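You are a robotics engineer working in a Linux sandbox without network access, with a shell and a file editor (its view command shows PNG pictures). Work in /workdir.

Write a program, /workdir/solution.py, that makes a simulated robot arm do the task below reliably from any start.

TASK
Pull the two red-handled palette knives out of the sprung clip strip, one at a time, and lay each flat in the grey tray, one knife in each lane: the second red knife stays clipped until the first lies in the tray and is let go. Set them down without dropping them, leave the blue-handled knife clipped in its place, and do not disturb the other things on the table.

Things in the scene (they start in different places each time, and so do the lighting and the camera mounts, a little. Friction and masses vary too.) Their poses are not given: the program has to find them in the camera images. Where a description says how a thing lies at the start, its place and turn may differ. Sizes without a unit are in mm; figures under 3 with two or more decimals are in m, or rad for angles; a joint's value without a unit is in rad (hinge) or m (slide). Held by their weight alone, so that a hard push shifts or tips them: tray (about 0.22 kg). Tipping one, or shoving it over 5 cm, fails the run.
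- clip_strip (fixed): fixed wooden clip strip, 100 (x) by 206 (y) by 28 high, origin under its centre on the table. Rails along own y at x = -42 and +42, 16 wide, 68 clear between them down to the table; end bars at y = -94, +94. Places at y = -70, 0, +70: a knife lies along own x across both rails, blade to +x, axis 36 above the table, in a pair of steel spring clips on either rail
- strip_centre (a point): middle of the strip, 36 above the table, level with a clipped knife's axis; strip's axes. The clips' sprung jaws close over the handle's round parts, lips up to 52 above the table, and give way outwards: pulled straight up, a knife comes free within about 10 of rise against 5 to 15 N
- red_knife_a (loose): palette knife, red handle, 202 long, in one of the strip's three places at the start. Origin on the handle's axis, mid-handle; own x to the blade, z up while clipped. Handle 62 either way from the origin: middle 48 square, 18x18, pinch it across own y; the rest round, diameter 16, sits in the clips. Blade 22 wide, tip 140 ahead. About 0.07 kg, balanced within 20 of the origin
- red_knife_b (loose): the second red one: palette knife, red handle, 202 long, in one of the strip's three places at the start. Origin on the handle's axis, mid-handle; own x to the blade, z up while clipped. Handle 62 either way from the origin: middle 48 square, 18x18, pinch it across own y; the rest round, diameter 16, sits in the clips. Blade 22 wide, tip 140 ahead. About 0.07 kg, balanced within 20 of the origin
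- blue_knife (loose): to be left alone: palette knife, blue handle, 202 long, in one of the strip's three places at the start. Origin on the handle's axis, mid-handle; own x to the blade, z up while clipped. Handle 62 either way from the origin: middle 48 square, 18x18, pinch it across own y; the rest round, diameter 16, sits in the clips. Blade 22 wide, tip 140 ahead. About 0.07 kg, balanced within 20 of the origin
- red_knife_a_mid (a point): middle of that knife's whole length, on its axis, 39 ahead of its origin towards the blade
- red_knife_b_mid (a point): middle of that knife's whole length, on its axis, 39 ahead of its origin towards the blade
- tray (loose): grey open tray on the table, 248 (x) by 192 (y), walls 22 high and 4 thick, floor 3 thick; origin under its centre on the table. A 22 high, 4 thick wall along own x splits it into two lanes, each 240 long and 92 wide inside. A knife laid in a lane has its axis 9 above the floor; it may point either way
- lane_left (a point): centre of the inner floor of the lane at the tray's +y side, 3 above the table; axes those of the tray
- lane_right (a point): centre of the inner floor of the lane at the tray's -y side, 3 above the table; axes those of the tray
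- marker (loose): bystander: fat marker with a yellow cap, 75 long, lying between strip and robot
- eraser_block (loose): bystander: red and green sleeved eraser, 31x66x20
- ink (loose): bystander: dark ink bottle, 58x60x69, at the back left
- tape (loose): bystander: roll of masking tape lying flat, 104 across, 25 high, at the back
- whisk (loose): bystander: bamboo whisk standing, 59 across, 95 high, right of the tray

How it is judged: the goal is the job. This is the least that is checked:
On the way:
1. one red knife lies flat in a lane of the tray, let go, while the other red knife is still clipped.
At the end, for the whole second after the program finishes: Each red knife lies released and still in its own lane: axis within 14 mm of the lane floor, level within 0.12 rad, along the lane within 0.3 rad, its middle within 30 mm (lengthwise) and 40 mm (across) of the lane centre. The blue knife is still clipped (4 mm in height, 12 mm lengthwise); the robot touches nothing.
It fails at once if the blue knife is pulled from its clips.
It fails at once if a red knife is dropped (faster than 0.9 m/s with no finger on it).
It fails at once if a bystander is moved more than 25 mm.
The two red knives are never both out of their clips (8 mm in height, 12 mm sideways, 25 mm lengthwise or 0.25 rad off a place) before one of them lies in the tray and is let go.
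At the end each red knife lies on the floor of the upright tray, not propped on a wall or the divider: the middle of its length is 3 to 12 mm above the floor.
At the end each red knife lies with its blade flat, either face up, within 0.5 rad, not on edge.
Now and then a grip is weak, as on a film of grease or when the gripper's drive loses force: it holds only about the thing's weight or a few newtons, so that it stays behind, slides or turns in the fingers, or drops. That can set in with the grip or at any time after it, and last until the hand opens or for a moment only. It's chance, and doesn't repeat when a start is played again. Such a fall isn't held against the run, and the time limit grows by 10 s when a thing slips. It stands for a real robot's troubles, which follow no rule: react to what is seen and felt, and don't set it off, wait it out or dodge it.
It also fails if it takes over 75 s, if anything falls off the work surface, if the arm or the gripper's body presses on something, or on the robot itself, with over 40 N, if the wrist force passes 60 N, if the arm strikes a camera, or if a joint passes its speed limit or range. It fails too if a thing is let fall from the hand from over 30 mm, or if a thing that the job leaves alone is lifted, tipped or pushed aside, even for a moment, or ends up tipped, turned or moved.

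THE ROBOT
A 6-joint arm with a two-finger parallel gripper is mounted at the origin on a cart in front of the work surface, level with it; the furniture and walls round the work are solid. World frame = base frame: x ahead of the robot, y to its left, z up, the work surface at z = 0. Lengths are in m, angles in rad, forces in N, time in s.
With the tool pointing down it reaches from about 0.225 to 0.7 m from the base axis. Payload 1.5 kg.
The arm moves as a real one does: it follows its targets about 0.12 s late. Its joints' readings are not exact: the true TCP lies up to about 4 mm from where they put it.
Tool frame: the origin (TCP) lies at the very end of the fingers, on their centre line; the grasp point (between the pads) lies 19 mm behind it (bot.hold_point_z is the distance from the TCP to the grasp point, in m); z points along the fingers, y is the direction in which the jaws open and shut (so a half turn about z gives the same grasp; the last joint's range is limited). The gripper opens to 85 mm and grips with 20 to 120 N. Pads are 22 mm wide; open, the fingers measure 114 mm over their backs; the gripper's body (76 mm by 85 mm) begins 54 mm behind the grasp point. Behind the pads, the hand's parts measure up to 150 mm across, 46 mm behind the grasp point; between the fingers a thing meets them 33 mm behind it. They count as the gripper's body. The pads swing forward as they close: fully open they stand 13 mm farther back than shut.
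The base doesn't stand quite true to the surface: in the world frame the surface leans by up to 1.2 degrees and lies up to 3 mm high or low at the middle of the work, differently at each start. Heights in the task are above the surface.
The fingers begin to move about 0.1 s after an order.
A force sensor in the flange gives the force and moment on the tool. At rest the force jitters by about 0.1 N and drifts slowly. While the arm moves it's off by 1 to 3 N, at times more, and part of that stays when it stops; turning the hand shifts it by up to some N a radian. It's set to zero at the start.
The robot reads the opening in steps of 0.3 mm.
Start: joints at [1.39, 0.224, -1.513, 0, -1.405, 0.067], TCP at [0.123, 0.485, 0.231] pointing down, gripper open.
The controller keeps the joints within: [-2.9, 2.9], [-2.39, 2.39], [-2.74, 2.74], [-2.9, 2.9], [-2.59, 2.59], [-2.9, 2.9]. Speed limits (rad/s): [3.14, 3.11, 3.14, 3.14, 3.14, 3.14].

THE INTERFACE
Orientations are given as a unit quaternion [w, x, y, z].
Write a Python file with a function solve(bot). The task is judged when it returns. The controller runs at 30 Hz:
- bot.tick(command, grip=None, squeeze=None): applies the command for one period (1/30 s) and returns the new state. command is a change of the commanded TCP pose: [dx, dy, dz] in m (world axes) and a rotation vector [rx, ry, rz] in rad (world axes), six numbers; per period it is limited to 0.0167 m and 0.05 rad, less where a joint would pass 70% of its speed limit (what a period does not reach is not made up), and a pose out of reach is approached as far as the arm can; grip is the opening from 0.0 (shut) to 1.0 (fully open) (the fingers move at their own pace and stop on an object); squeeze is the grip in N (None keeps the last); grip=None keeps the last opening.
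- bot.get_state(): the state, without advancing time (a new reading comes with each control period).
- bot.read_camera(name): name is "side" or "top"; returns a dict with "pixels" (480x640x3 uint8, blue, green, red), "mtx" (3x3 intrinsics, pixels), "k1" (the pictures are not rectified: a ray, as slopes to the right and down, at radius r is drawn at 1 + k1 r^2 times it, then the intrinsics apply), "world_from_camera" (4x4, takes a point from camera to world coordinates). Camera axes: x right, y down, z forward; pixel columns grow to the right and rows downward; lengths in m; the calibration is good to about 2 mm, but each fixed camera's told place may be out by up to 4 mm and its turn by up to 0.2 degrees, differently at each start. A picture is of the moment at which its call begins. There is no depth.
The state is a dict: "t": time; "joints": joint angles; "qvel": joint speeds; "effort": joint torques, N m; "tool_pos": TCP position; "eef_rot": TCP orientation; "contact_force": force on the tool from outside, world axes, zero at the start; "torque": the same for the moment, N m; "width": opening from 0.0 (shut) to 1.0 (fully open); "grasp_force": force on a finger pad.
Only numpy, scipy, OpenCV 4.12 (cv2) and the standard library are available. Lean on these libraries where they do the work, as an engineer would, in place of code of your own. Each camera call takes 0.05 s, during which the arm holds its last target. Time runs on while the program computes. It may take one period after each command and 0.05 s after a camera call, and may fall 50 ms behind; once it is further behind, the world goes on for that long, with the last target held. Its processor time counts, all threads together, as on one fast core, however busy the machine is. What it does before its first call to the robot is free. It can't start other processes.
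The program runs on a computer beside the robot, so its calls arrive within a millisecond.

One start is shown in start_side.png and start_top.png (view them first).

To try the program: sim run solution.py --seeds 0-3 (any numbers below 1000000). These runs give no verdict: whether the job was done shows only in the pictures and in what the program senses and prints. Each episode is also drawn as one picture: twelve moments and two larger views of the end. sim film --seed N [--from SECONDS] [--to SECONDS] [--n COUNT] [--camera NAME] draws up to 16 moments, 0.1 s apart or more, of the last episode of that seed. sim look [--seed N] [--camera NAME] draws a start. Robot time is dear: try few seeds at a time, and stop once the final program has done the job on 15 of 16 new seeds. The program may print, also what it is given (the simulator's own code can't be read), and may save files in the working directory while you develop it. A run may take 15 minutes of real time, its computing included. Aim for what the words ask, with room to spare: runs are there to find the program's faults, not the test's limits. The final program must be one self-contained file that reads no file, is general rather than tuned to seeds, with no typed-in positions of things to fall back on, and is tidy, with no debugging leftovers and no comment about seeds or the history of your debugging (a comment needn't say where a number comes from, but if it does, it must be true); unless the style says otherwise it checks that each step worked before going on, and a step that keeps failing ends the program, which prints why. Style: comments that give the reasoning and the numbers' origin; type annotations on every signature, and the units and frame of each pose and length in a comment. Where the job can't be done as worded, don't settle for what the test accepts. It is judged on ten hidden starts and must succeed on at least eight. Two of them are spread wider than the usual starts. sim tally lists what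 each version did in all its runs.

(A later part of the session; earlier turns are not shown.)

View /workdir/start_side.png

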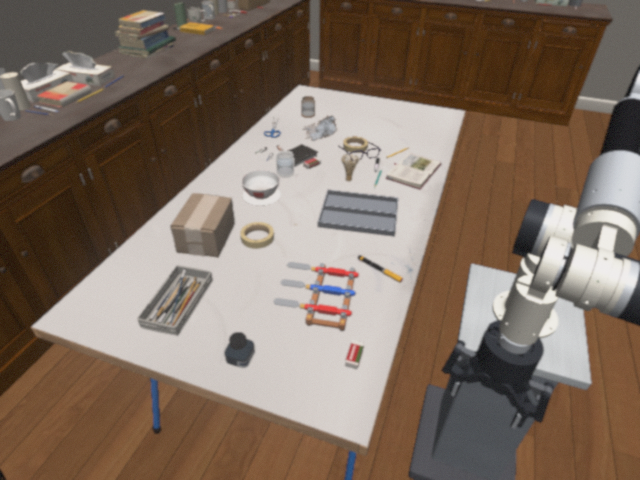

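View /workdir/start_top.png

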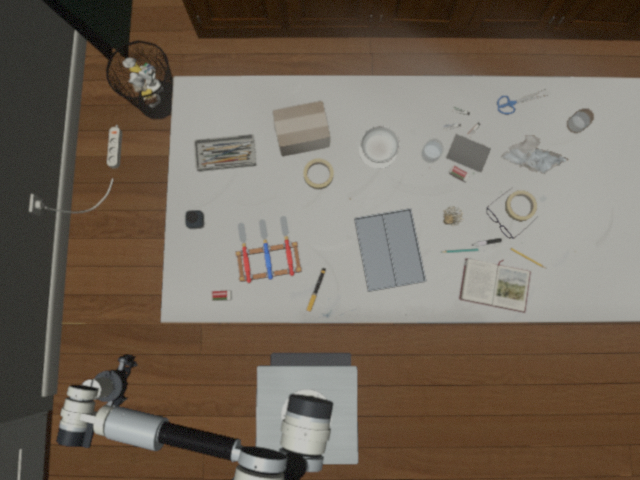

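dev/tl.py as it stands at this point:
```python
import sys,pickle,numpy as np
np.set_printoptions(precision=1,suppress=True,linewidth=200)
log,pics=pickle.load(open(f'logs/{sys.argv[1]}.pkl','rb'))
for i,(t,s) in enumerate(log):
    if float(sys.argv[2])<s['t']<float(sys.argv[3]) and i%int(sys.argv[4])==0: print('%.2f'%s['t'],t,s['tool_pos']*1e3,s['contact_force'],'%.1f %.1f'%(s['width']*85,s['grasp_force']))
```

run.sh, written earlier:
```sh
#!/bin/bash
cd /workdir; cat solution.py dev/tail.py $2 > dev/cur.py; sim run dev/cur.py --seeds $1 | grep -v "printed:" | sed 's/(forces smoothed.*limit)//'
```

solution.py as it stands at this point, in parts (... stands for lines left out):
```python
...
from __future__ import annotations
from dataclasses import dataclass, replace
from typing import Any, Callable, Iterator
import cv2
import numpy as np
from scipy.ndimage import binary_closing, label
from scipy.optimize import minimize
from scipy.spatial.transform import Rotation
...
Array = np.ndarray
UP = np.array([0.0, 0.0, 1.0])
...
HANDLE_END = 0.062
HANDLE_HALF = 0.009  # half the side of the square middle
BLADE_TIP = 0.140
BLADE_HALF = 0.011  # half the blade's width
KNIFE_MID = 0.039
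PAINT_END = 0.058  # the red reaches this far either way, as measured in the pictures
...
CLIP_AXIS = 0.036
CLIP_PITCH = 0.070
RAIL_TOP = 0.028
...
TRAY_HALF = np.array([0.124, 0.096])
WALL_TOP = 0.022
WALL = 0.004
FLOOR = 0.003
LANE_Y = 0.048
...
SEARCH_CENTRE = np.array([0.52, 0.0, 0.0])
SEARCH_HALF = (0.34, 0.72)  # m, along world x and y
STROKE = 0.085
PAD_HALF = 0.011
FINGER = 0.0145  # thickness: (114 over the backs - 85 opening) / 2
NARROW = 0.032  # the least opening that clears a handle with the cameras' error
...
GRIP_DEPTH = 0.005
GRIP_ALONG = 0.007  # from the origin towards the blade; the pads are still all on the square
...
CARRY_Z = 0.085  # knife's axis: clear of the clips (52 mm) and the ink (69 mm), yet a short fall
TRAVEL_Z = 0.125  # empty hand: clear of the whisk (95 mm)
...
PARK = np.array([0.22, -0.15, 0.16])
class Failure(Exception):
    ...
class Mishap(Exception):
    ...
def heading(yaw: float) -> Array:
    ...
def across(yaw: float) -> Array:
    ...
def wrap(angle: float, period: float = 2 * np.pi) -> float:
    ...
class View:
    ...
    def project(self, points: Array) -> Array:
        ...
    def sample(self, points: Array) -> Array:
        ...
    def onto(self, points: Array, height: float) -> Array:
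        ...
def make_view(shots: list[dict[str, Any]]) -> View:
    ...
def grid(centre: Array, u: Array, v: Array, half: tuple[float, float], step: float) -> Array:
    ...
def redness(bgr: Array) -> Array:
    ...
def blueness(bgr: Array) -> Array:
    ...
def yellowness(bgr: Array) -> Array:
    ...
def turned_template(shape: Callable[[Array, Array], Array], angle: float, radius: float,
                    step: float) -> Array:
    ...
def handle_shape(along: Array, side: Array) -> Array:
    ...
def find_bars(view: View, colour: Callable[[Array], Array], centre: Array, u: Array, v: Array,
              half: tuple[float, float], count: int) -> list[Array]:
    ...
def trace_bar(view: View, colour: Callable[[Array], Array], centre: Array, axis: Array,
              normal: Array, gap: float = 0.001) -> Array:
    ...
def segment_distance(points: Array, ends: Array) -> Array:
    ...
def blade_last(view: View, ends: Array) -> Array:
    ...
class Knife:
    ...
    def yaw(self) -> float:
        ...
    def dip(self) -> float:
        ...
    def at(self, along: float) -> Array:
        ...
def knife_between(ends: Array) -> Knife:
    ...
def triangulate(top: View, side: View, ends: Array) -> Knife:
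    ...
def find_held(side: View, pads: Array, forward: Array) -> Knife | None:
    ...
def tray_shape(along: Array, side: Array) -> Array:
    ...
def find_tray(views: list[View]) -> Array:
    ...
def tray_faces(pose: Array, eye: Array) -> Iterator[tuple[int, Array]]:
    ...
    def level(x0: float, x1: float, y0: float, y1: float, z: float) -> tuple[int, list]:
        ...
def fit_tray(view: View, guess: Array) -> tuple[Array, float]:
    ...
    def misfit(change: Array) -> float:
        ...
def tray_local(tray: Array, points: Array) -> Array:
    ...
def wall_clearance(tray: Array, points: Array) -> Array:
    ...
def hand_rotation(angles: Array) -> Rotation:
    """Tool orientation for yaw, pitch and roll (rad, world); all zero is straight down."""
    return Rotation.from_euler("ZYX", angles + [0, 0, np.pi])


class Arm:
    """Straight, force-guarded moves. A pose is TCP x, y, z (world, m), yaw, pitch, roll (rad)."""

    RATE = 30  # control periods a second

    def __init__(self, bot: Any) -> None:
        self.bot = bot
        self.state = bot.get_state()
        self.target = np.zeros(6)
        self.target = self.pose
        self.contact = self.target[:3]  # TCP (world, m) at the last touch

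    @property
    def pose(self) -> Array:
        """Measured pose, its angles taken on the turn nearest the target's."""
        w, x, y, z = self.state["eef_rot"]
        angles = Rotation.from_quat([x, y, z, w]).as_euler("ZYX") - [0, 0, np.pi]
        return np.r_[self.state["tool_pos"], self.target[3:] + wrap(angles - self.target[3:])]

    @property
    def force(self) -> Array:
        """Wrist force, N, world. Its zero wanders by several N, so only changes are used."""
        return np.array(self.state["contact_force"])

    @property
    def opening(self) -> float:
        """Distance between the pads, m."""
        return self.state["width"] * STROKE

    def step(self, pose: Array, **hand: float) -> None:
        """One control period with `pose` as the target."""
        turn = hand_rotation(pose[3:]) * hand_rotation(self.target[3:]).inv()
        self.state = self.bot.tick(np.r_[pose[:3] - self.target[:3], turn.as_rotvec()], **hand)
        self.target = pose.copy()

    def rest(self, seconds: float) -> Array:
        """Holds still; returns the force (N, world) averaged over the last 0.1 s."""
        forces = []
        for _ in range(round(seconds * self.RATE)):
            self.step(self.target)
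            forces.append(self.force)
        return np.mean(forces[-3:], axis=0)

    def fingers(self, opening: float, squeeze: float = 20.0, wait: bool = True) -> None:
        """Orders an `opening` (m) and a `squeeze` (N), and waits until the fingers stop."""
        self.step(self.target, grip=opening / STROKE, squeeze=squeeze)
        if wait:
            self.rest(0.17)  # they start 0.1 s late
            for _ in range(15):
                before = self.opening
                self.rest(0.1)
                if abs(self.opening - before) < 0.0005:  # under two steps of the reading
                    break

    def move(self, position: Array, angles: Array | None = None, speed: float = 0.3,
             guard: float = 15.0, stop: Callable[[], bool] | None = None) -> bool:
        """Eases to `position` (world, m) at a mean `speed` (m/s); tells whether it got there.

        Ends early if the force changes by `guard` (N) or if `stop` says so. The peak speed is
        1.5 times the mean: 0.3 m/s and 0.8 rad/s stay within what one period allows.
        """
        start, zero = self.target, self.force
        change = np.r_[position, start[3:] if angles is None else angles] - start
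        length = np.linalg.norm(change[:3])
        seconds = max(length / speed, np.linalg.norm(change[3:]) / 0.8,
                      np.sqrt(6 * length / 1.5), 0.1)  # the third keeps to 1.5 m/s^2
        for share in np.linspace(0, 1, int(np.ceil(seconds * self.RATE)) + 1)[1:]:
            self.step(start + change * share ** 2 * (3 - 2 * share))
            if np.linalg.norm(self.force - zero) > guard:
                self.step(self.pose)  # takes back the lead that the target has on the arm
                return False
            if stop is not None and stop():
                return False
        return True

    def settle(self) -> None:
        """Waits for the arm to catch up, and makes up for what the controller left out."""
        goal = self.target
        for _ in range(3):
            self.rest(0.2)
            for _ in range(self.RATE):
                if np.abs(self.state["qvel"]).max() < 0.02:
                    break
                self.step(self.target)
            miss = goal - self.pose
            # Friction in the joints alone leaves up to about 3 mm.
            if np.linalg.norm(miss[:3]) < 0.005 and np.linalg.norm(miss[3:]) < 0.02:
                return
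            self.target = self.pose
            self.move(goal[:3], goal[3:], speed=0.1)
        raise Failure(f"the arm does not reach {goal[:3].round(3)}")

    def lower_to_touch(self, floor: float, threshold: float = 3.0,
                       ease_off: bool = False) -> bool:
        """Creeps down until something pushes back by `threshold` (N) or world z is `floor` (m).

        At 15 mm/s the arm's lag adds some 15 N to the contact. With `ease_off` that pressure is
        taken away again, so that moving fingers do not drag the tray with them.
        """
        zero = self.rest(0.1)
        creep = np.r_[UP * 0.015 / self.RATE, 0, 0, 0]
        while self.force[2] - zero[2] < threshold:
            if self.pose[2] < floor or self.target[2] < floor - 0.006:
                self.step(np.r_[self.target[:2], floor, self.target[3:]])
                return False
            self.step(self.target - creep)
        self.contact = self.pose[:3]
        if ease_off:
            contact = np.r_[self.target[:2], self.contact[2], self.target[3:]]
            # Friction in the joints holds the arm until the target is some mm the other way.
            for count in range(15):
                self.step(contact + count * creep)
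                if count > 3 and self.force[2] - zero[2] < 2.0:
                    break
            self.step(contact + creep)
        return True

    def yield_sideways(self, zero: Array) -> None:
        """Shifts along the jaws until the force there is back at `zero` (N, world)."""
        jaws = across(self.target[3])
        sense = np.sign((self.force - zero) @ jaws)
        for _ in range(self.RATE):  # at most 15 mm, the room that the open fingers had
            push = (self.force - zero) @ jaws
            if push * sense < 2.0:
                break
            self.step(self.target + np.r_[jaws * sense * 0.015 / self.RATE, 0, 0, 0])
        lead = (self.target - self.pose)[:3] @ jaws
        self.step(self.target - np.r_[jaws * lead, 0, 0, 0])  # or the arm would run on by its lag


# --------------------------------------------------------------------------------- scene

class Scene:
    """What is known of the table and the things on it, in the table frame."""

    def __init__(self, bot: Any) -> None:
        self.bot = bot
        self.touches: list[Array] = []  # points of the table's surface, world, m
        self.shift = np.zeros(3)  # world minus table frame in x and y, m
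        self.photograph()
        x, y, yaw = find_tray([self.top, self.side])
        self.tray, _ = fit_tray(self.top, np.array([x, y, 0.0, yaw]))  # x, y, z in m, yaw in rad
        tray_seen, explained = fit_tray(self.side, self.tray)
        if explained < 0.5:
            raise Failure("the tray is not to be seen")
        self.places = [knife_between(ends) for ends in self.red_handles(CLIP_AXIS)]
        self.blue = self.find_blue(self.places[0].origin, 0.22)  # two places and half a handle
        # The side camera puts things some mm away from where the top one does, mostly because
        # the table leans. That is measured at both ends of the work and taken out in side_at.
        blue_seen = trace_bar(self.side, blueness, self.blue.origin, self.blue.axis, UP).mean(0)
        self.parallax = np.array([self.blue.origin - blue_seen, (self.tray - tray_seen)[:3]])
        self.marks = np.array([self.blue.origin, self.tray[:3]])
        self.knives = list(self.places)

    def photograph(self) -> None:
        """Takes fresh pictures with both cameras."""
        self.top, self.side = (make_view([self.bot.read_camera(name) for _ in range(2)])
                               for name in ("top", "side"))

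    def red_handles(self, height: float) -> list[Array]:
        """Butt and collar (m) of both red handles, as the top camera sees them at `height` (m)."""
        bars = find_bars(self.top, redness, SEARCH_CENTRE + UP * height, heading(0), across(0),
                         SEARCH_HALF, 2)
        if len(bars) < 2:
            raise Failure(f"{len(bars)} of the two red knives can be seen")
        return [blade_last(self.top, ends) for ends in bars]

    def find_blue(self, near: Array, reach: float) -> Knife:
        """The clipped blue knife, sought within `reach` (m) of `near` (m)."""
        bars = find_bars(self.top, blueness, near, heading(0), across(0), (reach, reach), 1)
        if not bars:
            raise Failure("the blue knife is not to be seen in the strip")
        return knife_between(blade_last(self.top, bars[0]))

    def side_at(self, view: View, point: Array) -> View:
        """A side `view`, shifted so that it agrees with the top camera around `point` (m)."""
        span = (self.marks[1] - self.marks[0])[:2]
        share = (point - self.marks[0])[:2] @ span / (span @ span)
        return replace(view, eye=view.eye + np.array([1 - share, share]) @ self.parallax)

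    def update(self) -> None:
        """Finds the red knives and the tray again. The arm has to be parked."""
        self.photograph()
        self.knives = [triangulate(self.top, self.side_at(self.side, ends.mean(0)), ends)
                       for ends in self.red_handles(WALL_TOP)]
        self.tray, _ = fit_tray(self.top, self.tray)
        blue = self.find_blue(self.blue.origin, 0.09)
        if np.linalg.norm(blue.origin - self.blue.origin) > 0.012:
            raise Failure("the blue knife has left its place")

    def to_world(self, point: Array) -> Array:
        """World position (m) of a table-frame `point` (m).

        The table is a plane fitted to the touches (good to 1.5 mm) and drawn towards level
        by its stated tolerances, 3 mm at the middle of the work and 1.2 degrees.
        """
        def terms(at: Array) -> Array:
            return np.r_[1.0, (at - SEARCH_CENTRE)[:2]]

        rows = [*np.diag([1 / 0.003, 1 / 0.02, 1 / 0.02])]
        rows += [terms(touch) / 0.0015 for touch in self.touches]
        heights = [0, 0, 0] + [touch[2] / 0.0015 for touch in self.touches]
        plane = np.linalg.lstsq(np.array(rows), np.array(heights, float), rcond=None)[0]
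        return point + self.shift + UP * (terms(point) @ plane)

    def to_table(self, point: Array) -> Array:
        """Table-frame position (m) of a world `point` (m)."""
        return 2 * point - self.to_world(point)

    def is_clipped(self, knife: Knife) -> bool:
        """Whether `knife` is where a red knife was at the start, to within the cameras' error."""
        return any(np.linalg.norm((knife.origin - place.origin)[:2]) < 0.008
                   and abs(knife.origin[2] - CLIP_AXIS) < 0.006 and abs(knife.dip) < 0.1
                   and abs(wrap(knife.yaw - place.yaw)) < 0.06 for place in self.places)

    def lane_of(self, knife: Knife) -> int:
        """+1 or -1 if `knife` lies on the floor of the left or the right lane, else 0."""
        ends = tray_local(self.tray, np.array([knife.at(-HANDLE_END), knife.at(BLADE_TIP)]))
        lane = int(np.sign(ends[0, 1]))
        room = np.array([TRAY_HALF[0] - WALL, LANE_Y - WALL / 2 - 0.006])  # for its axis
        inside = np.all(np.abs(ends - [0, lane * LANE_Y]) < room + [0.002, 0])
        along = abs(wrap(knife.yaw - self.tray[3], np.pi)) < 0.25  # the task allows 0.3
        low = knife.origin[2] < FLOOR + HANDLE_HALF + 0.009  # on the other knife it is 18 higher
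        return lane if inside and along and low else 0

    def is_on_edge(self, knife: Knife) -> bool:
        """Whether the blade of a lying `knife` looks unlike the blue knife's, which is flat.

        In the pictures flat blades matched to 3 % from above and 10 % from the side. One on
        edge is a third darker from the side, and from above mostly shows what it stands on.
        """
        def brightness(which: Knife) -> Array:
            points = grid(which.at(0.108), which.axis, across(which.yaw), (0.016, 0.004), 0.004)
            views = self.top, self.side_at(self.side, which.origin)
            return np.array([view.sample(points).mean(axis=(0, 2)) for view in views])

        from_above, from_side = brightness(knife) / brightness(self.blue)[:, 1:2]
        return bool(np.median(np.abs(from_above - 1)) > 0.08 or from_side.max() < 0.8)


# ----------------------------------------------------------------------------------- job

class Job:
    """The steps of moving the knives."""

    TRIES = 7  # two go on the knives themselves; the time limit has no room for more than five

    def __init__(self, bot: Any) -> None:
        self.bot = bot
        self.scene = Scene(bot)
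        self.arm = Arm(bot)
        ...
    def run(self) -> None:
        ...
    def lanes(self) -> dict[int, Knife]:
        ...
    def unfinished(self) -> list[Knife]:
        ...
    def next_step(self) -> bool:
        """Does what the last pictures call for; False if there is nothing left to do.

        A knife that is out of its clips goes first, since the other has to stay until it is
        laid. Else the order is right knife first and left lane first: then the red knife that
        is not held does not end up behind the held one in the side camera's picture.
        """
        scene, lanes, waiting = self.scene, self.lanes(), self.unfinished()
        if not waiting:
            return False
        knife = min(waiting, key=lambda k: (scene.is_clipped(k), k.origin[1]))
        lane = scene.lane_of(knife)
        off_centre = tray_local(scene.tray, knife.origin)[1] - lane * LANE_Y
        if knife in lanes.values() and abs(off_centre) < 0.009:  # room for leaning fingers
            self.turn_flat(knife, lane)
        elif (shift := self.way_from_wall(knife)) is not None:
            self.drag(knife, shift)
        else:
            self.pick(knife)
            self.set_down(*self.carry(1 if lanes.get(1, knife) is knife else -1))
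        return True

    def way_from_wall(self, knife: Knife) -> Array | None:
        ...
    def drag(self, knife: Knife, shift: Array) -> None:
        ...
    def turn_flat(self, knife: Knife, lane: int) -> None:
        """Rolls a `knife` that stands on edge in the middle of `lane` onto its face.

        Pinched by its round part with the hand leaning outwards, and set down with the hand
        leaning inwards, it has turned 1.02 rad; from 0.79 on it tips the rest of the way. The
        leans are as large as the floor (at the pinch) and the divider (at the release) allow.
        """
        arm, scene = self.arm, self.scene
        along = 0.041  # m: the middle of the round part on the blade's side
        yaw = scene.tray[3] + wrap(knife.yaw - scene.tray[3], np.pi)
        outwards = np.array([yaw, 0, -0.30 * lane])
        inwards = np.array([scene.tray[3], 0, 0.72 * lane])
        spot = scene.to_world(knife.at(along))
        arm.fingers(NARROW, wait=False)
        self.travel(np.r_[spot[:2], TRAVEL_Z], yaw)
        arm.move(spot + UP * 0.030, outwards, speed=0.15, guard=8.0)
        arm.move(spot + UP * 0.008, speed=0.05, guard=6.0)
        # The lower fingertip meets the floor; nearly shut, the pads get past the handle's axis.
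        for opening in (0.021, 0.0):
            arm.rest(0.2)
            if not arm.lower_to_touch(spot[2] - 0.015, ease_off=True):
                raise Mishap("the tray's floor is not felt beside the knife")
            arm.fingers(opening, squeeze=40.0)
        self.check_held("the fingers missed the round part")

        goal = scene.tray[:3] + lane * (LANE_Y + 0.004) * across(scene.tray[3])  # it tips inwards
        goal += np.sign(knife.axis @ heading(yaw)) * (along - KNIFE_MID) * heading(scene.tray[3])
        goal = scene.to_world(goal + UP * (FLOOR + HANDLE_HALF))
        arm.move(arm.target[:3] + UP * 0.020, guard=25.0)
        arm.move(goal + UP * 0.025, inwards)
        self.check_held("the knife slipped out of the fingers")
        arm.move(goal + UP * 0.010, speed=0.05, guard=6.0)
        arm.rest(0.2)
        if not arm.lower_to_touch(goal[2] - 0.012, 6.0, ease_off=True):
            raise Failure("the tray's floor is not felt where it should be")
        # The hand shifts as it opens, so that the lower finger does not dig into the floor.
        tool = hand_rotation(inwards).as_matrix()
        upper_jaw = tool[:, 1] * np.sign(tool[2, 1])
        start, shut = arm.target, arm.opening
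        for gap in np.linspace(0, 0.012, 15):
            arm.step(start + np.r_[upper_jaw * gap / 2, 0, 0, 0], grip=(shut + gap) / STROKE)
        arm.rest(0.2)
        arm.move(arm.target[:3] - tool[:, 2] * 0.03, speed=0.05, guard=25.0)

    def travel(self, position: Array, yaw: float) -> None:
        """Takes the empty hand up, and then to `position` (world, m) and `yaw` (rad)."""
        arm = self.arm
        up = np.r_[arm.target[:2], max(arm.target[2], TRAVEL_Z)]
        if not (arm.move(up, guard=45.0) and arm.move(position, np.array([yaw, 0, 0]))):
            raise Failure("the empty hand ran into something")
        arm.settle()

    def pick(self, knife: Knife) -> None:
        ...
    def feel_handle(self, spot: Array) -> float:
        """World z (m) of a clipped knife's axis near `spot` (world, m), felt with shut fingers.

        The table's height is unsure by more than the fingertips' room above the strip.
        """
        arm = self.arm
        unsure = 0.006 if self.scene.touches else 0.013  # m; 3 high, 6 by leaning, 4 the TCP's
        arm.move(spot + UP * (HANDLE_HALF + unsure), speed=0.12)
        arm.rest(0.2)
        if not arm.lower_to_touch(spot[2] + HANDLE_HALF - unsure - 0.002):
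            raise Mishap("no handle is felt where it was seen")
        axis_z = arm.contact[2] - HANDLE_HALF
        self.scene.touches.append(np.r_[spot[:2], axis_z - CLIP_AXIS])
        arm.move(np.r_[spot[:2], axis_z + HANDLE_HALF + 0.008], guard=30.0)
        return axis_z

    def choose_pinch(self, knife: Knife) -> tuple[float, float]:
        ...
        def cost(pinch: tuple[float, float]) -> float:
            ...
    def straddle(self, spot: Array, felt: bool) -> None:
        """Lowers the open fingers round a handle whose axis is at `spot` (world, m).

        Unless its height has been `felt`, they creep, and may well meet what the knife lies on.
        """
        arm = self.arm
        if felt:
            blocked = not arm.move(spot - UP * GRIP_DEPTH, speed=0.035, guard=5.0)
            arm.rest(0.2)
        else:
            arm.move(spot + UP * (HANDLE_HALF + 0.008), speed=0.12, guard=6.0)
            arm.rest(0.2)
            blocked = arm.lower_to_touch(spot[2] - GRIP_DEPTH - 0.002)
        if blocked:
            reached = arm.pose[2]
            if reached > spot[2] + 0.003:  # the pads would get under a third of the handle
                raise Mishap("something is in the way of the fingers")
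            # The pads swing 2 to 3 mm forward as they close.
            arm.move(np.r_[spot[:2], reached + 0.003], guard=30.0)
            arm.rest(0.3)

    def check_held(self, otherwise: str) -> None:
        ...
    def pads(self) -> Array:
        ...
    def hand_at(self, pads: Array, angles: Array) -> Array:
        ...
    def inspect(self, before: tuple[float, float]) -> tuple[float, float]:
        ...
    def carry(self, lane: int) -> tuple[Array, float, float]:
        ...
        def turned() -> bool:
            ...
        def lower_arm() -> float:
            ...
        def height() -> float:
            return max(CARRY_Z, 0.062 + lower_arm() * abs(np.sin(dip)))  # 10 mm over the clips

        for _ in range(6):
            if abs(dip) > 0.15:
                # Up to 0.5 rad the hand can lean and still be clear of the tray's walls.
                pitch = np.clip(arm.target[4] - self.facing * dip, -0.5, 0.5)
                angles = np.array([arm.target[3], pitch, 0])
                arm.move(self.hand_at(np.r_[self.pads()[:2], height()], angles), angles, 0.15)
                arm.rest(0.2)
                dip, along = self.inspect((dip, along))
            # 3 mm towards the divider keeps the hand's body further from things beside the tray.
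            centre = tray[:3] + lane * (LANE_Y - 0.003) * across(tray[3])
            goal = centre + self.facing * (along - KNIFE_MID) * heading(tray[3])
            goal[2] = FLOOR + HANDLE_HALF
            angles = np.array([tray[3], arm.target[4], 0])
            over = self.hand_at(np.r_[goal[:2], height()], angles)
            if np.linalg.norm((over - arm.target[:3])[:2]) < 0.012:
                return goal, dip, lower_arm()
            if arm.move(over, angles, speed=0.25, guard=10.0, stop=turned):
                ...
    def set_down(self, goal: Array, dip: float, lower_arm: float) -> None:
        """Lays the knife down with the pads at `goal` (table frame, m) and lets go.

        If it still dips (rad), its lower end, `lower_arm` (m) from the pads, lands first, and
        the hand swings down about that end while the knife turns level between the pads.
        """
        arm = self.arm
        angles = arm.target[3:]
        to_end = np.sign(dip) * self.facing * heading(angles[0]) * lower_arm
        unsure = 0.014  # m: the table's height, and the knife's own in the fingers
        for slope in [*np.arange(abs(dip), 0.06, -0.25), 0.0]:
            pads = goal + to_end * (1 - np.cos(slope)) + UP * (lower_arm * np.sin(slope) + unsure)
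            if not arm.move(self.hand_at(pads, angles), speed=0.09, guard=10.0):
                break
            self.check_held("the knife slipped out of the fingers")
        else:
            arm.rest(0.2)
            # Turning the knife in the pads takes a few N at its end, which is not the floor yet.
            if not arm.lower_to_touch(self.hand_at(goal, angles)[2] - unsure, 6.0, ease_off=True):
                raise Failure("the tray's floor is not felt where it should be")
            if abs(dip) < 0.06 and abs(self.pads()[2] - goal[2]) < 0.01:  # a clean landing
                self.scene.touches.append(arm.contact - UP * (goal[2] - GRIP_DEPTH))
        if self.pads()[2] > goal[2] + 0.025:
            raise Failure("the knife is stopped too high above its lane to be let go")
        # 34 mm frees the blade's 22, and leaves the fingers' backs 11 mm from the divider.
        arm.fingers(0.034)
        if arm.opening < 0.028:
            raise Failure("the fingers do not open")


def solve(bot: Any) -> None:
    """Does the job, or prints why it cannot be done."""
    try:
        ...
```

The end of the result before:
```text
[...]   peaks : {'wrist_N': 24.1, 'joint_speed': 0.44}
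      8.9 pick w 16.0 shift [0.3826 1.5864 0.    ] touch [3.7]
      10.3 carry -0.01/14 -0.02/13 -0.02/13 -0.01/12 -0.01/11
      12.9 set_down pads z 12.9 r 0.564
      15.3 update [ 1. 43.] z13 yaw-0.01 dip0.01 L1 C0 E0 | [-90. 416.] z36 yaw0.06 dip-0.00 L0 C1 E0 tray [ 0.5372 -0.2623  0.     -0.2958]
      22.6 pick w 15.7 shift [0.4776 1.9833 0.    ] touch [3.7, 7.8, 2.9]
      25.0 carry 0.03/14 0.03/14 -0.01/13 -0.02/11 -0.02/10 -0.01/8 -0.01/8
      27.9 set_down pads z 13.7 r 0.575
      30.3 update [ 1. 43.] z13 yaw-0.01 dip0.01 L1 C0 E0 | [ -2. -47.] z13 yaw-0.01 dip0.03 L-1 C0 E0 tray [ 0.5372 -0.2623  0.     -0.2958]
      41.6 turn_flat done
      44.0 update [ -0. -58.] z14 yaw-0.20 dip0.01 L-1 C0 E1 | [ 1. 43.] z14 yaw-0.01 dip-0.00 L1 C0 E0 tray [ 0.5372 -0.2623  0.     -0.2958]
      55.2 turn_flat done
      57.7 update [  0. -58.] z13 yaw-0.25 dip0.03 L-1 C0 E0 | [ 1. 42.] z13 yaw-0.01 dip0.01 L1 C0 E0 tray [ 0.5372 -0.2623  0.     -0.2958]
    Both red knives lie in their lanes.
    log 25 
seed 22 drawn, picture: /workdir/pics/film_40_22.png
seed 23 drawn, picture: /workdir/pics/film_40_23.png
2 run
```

```bash
cd /workdir; python3 - <<'E'
s=open('solution.py').read()
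def R(a,b):
    global s
    assert a in s,a
    s=s.replace(a,b)
R('''        inwards = np.array([scene.tray[3], 0, 0.72 * lane])
''','''        facing = np.sign(knife.axis @ heading(yaw))
        # Tipping past the lower finger swings the blade outwards by about 0.2 rad.
        inwards = np.array([scene.tray[3] - 0.15 * lane * facing, 0, 0.72 * lane])
''')
R('''        goal = scene.tray[:3] + lane * (LANE_Y + 0.004) * across(scene.tray[3])  # it tips inwards
        goal += np.sign(knife.axis @ heading(yaw)) * (along - KNIFE_MID) * heading(scene.tray[3])
''','''        goal = (scene.tray[:3] + lane * LANE_Y * across(scene.tray[3])
                + facing * (along - KNIFE_MID) * heading(scene.tray[3]))
''')
open('solution.py','w').write(s)
E
cat > dev/inj_turn.py <<'E'

# first knife: slacken the grip for a moment mid-carry; second: regrip with a pitched hand
_carry=Job.carry;DONE=[]
def carry(self,lane):
    arm=self.arm;DONE.append(1)
    if len(DONE)==1:
        self.set_down(*_carry(self,lane));sg=SG[int(self.scene.tray[0]*1e4)%2]
        p=arm.target[:3]+UP*.003;y=arm.target[3]
        arm.move(p,np.array([y,-.45*sg,0]));arm.rest(.3);arm.fingers(0,70.)
        arm.move(p+UP*.07-heading(y)*.0,speed=.1);arm.move(p+UP*.12+across(y)*.15,np.array([y,.3*sg,0]));arm.rest(.3);print('  inject dip',.75*sg)
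    return _carry(self,lane)
Job.carry=carry
SG=[1,-1]
E
dev/run.sh 24-26 dev/inj_turn.py; dev/run.sh 27 dev/inj_edge.py
```

```text
seed 24: ran (39.73 s, 0.89 s of it while the program computed)
  peaks : {'wrist_N': 26.14, 'joint_speed': 0.51}
      8.6 pick w 16.0 shift [ 0.0138 -2.0326  0.    ] touch [3.5]
      10.0 carry -0.01/8 -0.01/6 -0.01/7 -0.01/6 -0.01/6
      13.0 set_down pads z 12.4 r 0.446
      inject dip -0.75
      18.7 carry -0.78/11 0.01/9 0.01/10 0.01/9 0.00/9
      21.8 set_down pads z 11.9 r 0.448
      24.1 update [ 81. 335.] z37 yaw-0.07 dip-0.01 L0 C1 E0 | [-2. 48.] z13 yaw0.00 dip-0.03 L1 C0 E0 tray [ 0.4544 -0.1988  0.      0.0865]
      31.2 pick w 16.0 shift [ 0.0299 -3.386   0.    ] touch [3.5, 0.2, -0.5, 4.8]
      33.3 carry 0.00/7 -0.00/7 -0.01/7 0.00/7 -0.02/8 -0.02/7
      36.1 set_down pads z 12.5 r 0.493
      38.4 update [-2. 48.] z13 yaw0.00 dip-0.03 L1 C0 E0 | [ -2. -43.] z13 yaw0.01 dip-0.03 L-1 C0 E0 tray [ 0.4544 -0.1988  0.      0.0865]
    Both red knives lie in their lanes.
    log 27 
seed 25: ran (39.52 s, 0.9 s of it while the program computed)
  peaks : {'wrist_N': 25.51, 'joint_speed': 0.49}
      8.6 pick w 15.3 shift [0.092  1.2055 0.    ] touch [3.0]
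      10.2 carry 0.02/22 0.01/20 0.01/16 0.01/12 0.01/10
      12.4 set_down pads z 22.5 r 0.467
      inject dip 0.75
      18.3 carry 0.78/10 -0.01/14 -0.02/14 -0.02/11 -0.01/9
      20.7 set_down pads z 12.6 r 0.469
      23.0 update [ 3. 44.] z14 yaw-0.00 dip-0.00 L1 C0 E0 | [-40. 378.] z34 yaw-0.01 dip0.01 L0 C1 E0 tray [ 0.4794 -0.1616  0.     -0.07  ]
      30.1 pick w 16.0 shift [0.143  1.8572 0.    ] touch [3.0, 6.6, 2.8]
      33.0 carry 0.03/24 0.03/23 0.02/19 0.03/24 0.01/10 0.01/6 0.02/6 0.02/6 0.02/6
      35.9 set_down pads z 12.4 r 0.486
      38.2 update [ -2. -45.] z14 yaw0.00 dip0.01 L-1 C0 E0 | [ 3. 44.] z14 yaw-0.00 dip0.03 L1 C0 E0 tray [ 0.4794 -0.1616  0.     -0.07  ]
    Both red knives lie in their lanes.
    log 28 
seed 26: ran (42.05 s, 0.98 s of it while the program computed)
  peaks : {'wrist_N': 30.42, 'joint_speed': 0.53}
      9.0 pick w 16.0 shift [ 0.7106 -5.6062  0.    ] touch [-1.2]
      10.7 carry 0.00/9 -0.00/6 0.00/6 -0.00/8 -0.00/9
      13.6 set_down pads z 12.9 r 0.529
      inject dip 0.75
      19.4 carry 0.76/5 -0.00/8 -0.01/8 -0.00/8 -0.00/8
      22.2 set_down pads z 11.9 r 0.531
      24.7 update [ 68. 486.] z36 yaw-0.12 dip-0.00 L0 C1 E0 | [ 0. 45.] z14 yaw-0.00 dip-0.00 L1 C0 E0 tray [ 0.5451 -0.1887  0.      0.2473]
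      32.6 pick w 16.0 shift [ 0.6881 -5.4254  0.    ] touch [-1.2, 0.7, 0.5, -1.8]
      35.3 carry 0.02/8 0.02/7 0.02/7 0.01/8 0.02/8 -0.00/10 -0.01/10 0.00/11
      38.1 set_down pads z 13.4 r 0.582
      40.7 update [ -0. -43.] z14 yaw0.00 dip-0.01 L-1 C0 E0 | [ 0. 45.] z14 yaw-0.00 dip-0.00 L1 C0 E0 tray [ 0.5451 -0.1887  0.      0.2473]
    Both red knives lie in their lanes.
    log 29 
seed 24 drawn, picture: /workdir/pics/film_43_24.png
seed 25 drawn, picture: /workdir/pics/film_43_25.png
seed 26 drawn, picture: /workdir/pics/film_43_26.png
3 run
seed 27: ran (58.23 s, 1.33 s of it while the program computed)
  peaks : {'wrist_N': 27.46, 'joint_speed': 0.63}
      8.5 pick w 16.0 shift [-0.002  -0.0191  0.    ] touch [5.9]
      9.9 carry -0.01/17 -0.01/17 -0.00/13 -0.01/9
      12.8 set_down pads z 12.6 r 0.434
      15.1 update [209. 324.] z35 yaw-0.19 dip-0.01 L0 C1 E0 | [-0. 44.] z13 yaw0.01 dip-0.03 L1 C0 E0 tray [ 0.4449 -0.1844  0.      0.0891]
      22.6 pick w 16.0 shift [-0.0046 -0.0446  0.    ] touch [5.9, 2.0, 8.0]
      25.4 carry 0.04/20 0.02/21 -0.01/18 0.04/20 -0.00/11 -0.01/7 -0.01/6 -0.01/6
      28.2 set_down pads z 12.6 r 0.476
      30.5 update [-0. 44.] z13 yaw0.01 dip-0.03 L1 C0 E0 | [ -4. -46.] z14 yaw0.00 dip-0.01 L-1 C0 E0 tray [ 0.4449 -0.1844  0.      0.0891]
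      41.3 turn_flat done
      43.6 update [ -1. -52.] z15 yaw-0.03 dip-0.05 L-1 C0 E1 | [-0. 44.] z13 yaw0.00 dip-0.03 L1 C0 E0 tray [ 0.4447 -0.1844  0.      0.088 ]
      54.6 turn_flat done
      56.9 update [  0. -51.] z14 yaw-0.04 dip-0.01 L-1 C0 E0 | [-1. 44.] z13 yaw0.00 dip-0.03 L1 C0 E0 tray [ 0.4436 -0.1848  0.      0.0837]
    Both red knives lie in their lanes.
    log 30 
seed 27 drawn, picture: /workdir/pics/film_44_27.png
1 run
```

```bash
cd /workdir; python3 dev/tl.py 28 6.2 12.5 3; sed -i 's/-.45\*sg/-.9*sg/; s/y,.3\*sg/y,0/; s/.75\*sg/.9*sg/; s/UP\*.003/UP*.006/' dev/inj_turn.py; dev/run.sh 24-25 dev/inj_turn.py
```

```text
6.27 pick [429.  150.6  34.9] [-0.3  0.9  0.5] 50.0 0.0
6.37 pick [428.9 150.5  34.8] [-0.2  1.2  0.5] 41.9 0.0
6.47 pick [428.9 150.5  34.8] [-0.6  1.4  0.4] 26.9 0.0
6.57 pick [429.1 151.1  34.8] [0.1 3.1 9.9] 17.4 24.3
6.67 pick [429.1 151.1  34.8] [-0.   3.5 10.5] 17.4 24.4
6.77 pick [429.1 151.1  34.8] [-0.2  3.1 10.5] 17.4 24.4
6.87 pick [429.1 151.1  34.8] [ 0.   3.5 10.4] 17.4 24.4
6.97 pick [429.1 151.2  34.8] [-0.2  2.2 17.7] 17.4 25.2
7.07 pick [429.2 151.6  34.9] [-1.6  6.8 24.8] 16.0 71.0
7.17 pick [429.2 151.6  34.9] [-1.8  7.5 25.2] 16.0 71.0
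7.27 pick [429.2 151.6  34.9] [-1.9  7.6 25.3] 16.0 71.0
7.37 pick [429.2 151.6  34.9] [-1.6  7.9 25.2] 16.0 71.0
7.47 pick [429.2 151.6  34.9] [-1.6  7.4 25.2] 16.0 71.0
7.57 pick [429.  151.4  35.2] [ 1.3  5.5 -5. ] 16.0 68.4
7.67 pick [426.9 150.9  36.8] [ 0.8  7.1 -6.7] 16.0 68.4
7.77 pick [425.7 150.6  40.2] [ 0.1  7.7 -4.4] 16.0 68.6
7.87 pick [425.7 150.6  44.7] [ 0.   6.8 -0.9] 16.0 68.9
7.97 pick [425.9 150.5  49. ] [ 0.3  0.6 -0.3] 17.7 5.6
8.07 pick [425.3 150.3  52.6] [-0.4  1.  -0.6] 17.7 4.7
8.17 pick [426.7 150.9  56.3] [-0.1  0.7 -1. ] 15.3 70.9
8.27 pick [426.9 151.   61.8] [ 0.   0.9 -1. ] 15.3 70.9
8.37 pick [427.9 151.   71.9] [ 0.3  0.6 -1.3] 15.3 70.9
8.47 pick [429.3 151.4  81. ] [ 0.1  0.5 -0.2] 15.3 71.0
8.57 pick [429.4 151.4  83.6] [-0.   1.  -0.8] 15.3 71.0
8.72 carry [429.  151.1  83.6] [-0.2  0.6 -0.6] 15.3 71.0
8.82 carry [429.4 149.9  83.7] [-1.   2.1 -1.2] 15.3 71.0
8.92 carry [433.  139.3  85.1] [0.5 2.6 0.2] 15.3 71.0
9.07 carry [437.  106.5  85.1] [ 0.9 -0.5 -1. ] 15.3 71.0
9.17 carry [439.5  86.2  85.1] [-0.7  2.  -0.8] 15.3 71.0
9.27 carry [443.8  56.1  85. ] [ 0.4  1.  -1.3] 15.3 71.0
9.37 carry [446.9  20.7  84.9] [-0.2  0.9 -0.3] 15.3 71.0
9.52 carry [452.2 -22.1  84.6] [-0.2  2.4 -1.7] 15.3 71.0
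9.62 carry [457.1 -48.9  84.7] [-0.5  1.2 -1. ] 15.3 71.0
9.72 carry [461.5 -76.4  84.5] [-0.4  0.2 -0.7] 15.3 71.0
9.87 carry [ 464.9 -103.7   83.9] [-0.6  0.8 -0.7] 15.3 71.0
9.97 carry [ 465.4 -110.7   83. ] [-0.   0.3 -0.6] 15.3 71.0
10.07 carry [ 465.6 -113.    82.1] [-0.3  1.4 -0.8] 15.3 71.0
10.22 set_down [ 465.5 -113.3   81.6] [-0.2  1.1 -0.1] 15.3 71.0
10.32 set_down [ 465.1 -113.4   80.6] [-0.1  1.3  0.3] 15.3 71.0
10.42 set_down [ 466.8 -114.    76.1] [0.4 0.3 0.9] 15.3 71.0
10.52 set_down [ 464.  -113.9   64.1] [-0.1  0.7 -0.3] 15.3 71.0
10.62 set_down [ 459.9 -113.6   50. ] [-0.4  0.9 -0.5] 15.3 71.0
10.72 set_down [ 457.3 -113.4   37.4] [-0.1  0.8  0.4] 15.3 71.0
10.82 set_down [ 455.1 -113.2   27.5] [-0.2  0.7  0.1] 15.3 71.0
10.92 set_down [ 453.9 -113.1   22.8] [-0.3  0.8 -0.3] 15.3 71.0
11.02 set_down [ 454.3 -113.2   22.3] [-0.2  0.9 -0.1] 15.3 71.0
11.12 set_down [ 454.5 -113.3   22.3] [-0.3  1.  -0.3] 15.3 71.0
11.22 set_down [ 454.8 -113.3   22.3] [-0.3  0.8 -0.1] 15.3 71.0
11.32 set_down [ 454.7 -113.3   21.5] [-0.7  0.9 -0.1] 15.3 71.0
11.42 set_down [ 454.4 -113.2   19.7] [-0.   0.9  0.4] 15.3 71.0
11.52 set_down [ 454.3 -113.2   18. ] [-0.1  0.9  0.1] 15.3 71.0
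11.62 set_down [ 454.4 -113.2   17.2] [-3.8  2.3 23.9] 15.3 73.9
11.72 set_down [ 454.4 -113.2   17.2] [-3.6  2.6 23.5] 15.3 73.8
11.82 set_down [ 454.4 -113.2   17.2] [-3.4  2.2 23.3] 15.3 73.8
11.92 set_down [ 454.4 -113.2   17.4] [-0.   0.2  4.5] 15.3 71.6
12.02 set_down [ 453.5 -112.9   17.8] [-0.2  0.6 -0.4] 15.3 71.0
12.12 set_down [ 453.3 -112.7   18.1] [-0.4  0.4 -0.4] 15.3 71.0
12.22 set_down [ 453.3 -112.8   18.1] [0.2 0.8 0.1] 28.6 0.0
12.32 set_down [ 453.3 -112.8   18.1] [-0.5  1.  -0.1] 34.0 0.0
12.42 set_down [ 453.3 -112.8   18.1] [ 0.1  0.6 -0.2] 34.0 0.0
seed 24: ran (38.65 s, 0.87 s of it while the program computed)
  peaks : {'wrist_N': 26.16, 'joint_speed': 0.52}
      8.5 pick w 16.0 shift [ 0.0139 -2.0391  0.    ] touch [3.5]
      10.0 carry -0.01/8 -0.01/6 -0.01/7 -0.01/6 -0.01/6
      13.0 set_down pads z 12.4 r 0.446
      inject dip -0.9
      19.4 carry -0.91/13 -0.37/14 -0.43/13 -0.37/13 -0.43/12 -0.42/13
      20.8 set_down pads z 36.2 r 0.449
      23.0 update [ 81. 335.] z37 yaw-0.07 dip-0.01 L0 C1 E0 | [ 7. 50.] z13 yaw0.05 dip-0.03 L1 C0 E0 tray [ 0.4544 -0.1988  0.      0.0865]
      30.2 pick w 16.0 shift [ 0.0281 -3.2241  0.    ] touch [3.5, 0.2, 4.9]
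      32.2 carry 0.00/7 -0.00/7 -0.01/7 0.00/7 -0.02/8 -0.02/6
      35.1 set_down pads z 12.3 r 0.493
      37.4 update [ -2. -43.] z13 yaw0.01 dip-0.03 L-1 C0 E0 | [ 7. 50.] z13 yaw0.05 dip-0.03 L1 C0 E0 tray [ 0.4544 -0.1988  0.      0.0865]
    Both red knives lie in their lanes.
    log 31 
seed 25: ran (40.78 s, 0.92 s of it while the program computed)
  peaks : {'wrist_N': 22.39, 'joint_speed': 0.68}
      8.3 pick w 16.0 shift [0.0724 0.9493 0.    ] touch [3.0]
      9.9 carry 0.03/21 0.01/20 0.02/16 0.01/12 0.02/10
      12.4 set_down pads z 13.0 r 0.467
      inject dip 0.9
      19.4 carry 0.92/7 0.43/11 0.41/10 0.41/8 0.15/6
      22.0 set_down pads z 22.6 r 0.467
      24.3 update [-1. 45.] z14 yaw0.07 dip-0.00 L1 C0 E0 | [-40. 378.] z34 yaw-0.01 dip0.01 L0 C1 E0 tray [ 0.4794 -0.1616  0.     -0.0712]
      31.7 pick w 15.7 shift [0.0976 1.2672 0.    ] touch [3.0, 5.4, 2.8]
      34.5 carry 0.03/22 0.03/22 0.01/18 0.03/22 0.01/9 0.01/5 0.02/5 0.02/5 0.02/5
      37.2 set_down pads z 14.1 r 0.487
      39.4 update [-1. 45.] z14 yaw0.07 dip-0.00 L1 C0 E0 | [ -1. -47.] z14 yaw-0.00 dip0.01 L-1 C0 E0 tray [ 0.4794 -0.1616  0.     -0.0712]
    Both red knives lie in their lanes.
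    log 32 
seed 24 drawn, picture: /workdir/pics/film_46_24.png
seed 25 drawn, picture: /workdir/pics/film_46_25.png
2 run
```

```bash
cd /workdir; python3 - <<'E'
s=open('solution.py').read()
def R(a,b):
    global s
    assert a in s,a
    s=s.replace(a,b)
a=s.index("        unsure = 0.014  # m: the table's");b=s.index("        if self.pads()[2] > goal[2] + 0.025")
s=s[:a]+'''        unsure = 0.014  # m: the table's height, and the knife's own in the fingers

        def landed(slope: float) -> Array:
            """TCP (world, m) with the lower end on the floor and the knife at `slope` (rad)."""
            return self.hand_at(goal + to_end * (1 - np.cos(slope))
                                + UP * lower_arm * np.sin(slope), angles)

        arm.move(landed(abs(dip)) + UP * unsure, speed=0.09, guard=10.0)
        arm.rest(0.2)
        if abs(dip) > 0.06:
            arm.lower_to_touch(landed(abs(dip))[2] - unsure)
            if arm.state["grasp_force"] > 40.0:
                # The pads give 1.4 mm between 20 and 70 N; slackened so, they let the knife turn.
                arm.fingers(arm.opening + 0.0014)
            for slope in np.linspace(abs(dip), 0, int(abs(dip) / 0.25) + 2)[1:]:
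                arm.move(landed(slope) + UP * 0.004, speed=0.04, guard=12.0)
            arm.rest(0.2)
        self.check_held("the knife slipped out of the fingers")
        # 6 N is more than it takes to turn the knife in the pads, so that is the floor.
        if not arm.lower_to_touch(landed(0.0)[2] - unsure, 6.0, ease_off=True):
            raise Failure("the tray's floor is not felt where it should be")
        if abs(dip) < 0.06 and abs(arm.contact[2] - landed(0.0)[2]) < 0.008:  # it has not slid
            self.scene.touches.append(arm.contact - UP * (goal[2] - GRIP_DEPTH))
'''+s[b:]
R('''    def is_clipped(self''','''    def strayed(self, knife: Knife) -> float:
        """How far (m) `knife` is from the nearer of the red knives' places in the strip."""
        return min(np.linalg.norm(knife.origin - place.origin) for place in self.places)

    def is_clipped(self''')
a=s.index("        return any(np.linalg.norm((knife.origin - place.origin)[:2])");b=s.index("    def lane_of")
s=s[:a]+'''        # One that rests on top of the clips' lips is 12 mm higher.
        return (self.strayed(knife) < 0.009 and abs(knife.dip) < 0.1
                and abs(wrap(knife.yaw - self.places[0].yaw)) < 0.06)

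'''+s[b:]
R('''        knife = min(waiting, key=lambda k: (scene.is_clipped(k), k.origin[1]))
''','''        if all(map(scene.is_clipped, waiting)):
            knife = min(waiting, key=lambda k: k.origin[1])
        else:
            knife = max(waiting, key=scene.strayed)
''')
R("        if not (arm.move(up, guard=45.0) and arm.move(position, np.array([yaw, 0, 0]))):","""        # Wide guards: lifting off unloads the wrist, and turning shifts its zero by up to 10 N.
        if not (arm.move(up, guard=45.0) and arm.move(position, np.array([yaw, 0, 0]), guard=25.0)):""")
R("speed=0.035, guard=5.0","speed=0.035, guard=7.0")
R("speed=0.25, guard=10.0","speed=0.25, guard=12.0")
R("spot[2] + HANDLE_HALF - unsure - 0.002","spot[2] + HANDLE_HALF - 0.015")
R("TRIES = 7  # two go on the knives themselves; the time limit has no room for more than five","TRIES = 8  # a step takes 7 to 15 s, so the time limit has no room for more")
open('solution.py','w').write(s)
E
cat > dev/inj_reach.py <<'E'

def run(self):
    a=self.arm;self.travel(np.array([.5,-.1,.13]),0.)
    for r in (.70,.73,.76,.79,.82):
        a.move(np.array([r*.87,-r*.493,.13]));a.rest(.5);print(r,a.pose-a.target,a.state['joints'])
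Job.run=run
E
dev/run.sh 24-25 dev/inj_turn.py; dev/run.sh 24 dev/inj_reach.py
```

```text
seed 24: ran (42.06 s, 0.91 s of it while the program computed)
  peaks : {'wrist_N': 25.07, 'joint_speed': 0.5}
      8.6 pick w 16.0 shift [ 0.0138 -2.0326  0.    ] touch [3.5]
      10.0 carry -0.01/8 -0.01/6 -0.01/7 -0.01/6 -0.01/6
      13.0 set_down pads z 12.4 r 0.446
      inject dip -0.9
      19.5 carry -0.91/13 -0.37/13 -0.43/13 -0.37/13 -0.43/13 -0.42/12
      23.9 set_down pads z 13.9 r 0.451
      26.2 update [ 81. 335.] z37 yaw-0.07 dip-0.01 L0 C1 E0 | [-1. 48.] z13 yaw0.00 dip-0.03 L1 C0 E0 tray [ 0.4544 -0.1988  0.      0.0865]
      33.4 pick w 16.0 shift [ 0.0286 -3.2457  0.    ] touch [3.5, 0.3, 4.9]
      35.5 carry 0.00/7 -0.00/7 -0.01/7 0.00/7 -0.02/8 -0.02/7
      38.4 set_down pads z 12.8 r 0.493
      40.7 update [-1. 48.] z13 yaw0.00 dip-0.03 L1 C0 E0 | [ -3. -42.] z13 yaw0.01 dip-0.03 L-1 C0 E0 tray [ 0.4544 -0.1988  0.      0.0865]
    Both red knives lie in their lanes.
    log 33 
seed 25: stopped at 23.31 s: the force at the wrist passed 60 N (23.31 s, 0.43 s of it while the program computed)
  peaks : {'wrist_N': 60.01, 'joint_speed': 0.68}
      8.6 pick w 15.7 shift [0.092  1.2055 0.    ] touch [3.0]
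      10.2 carry 0.03/19 0.01/17 0.01/14 0.01/9 0.01/7
      12.6 set_down pads z 20.7 r 0.465
      inject dip 0.9
      20.1 carry 0.92/2 0.43/7 0.41/7 0.42/4 0.16/3 0.17/3
seed 24 drawn, picture: /workdir/pics/film_48_24.png
seed 25 drawn, picture: /workdir/pics/film_48_25.png
2 run
seed 24: ran (9.62 s, 0.42 s of it while the program computed)
  peaks : {'wrist_N': 1.34, 'joint_speed': 0.47}
    0.7 [-0.0005 -0.0003 -0.0001 -0.001  -0.0002  0.    ] [-0.4687  0.8839 -0.8043  0.0001 -1.4531 -0.4677]
    0.73 [ 0.0004  0.0009  0.0015  0.0011 -0.0019 -0.0008] [-0.4687  1.0131 -0.5832  0.0001 -1.5432 -0.4698]
    0.76 [-0.0004  0.0002 -0.0005 -0.0002  0.0006  0.0005] [-0.4717  1.2387 -0.1912  0.0001 -1.7125 -0.4715]
    0.79 [-0.0179  0.0106 -0.0038  0.0003 -0.0143 -0.0072] [-0.4717  1.3477 -0.0005  0.0001 -1.7773 -0.4719]
    0.82 [-0.0374  0.0221 -0.0094  0.0009 -0.0321 -0.0163] [-0.4717  1.3555 -0.0001  0.0001 -1.7501 -0.4723]
    Both red knives lie in their lanes.
    log 34 
seed 24 drawn, picture: /workdir/pics/film_49_24.png
1 run
```

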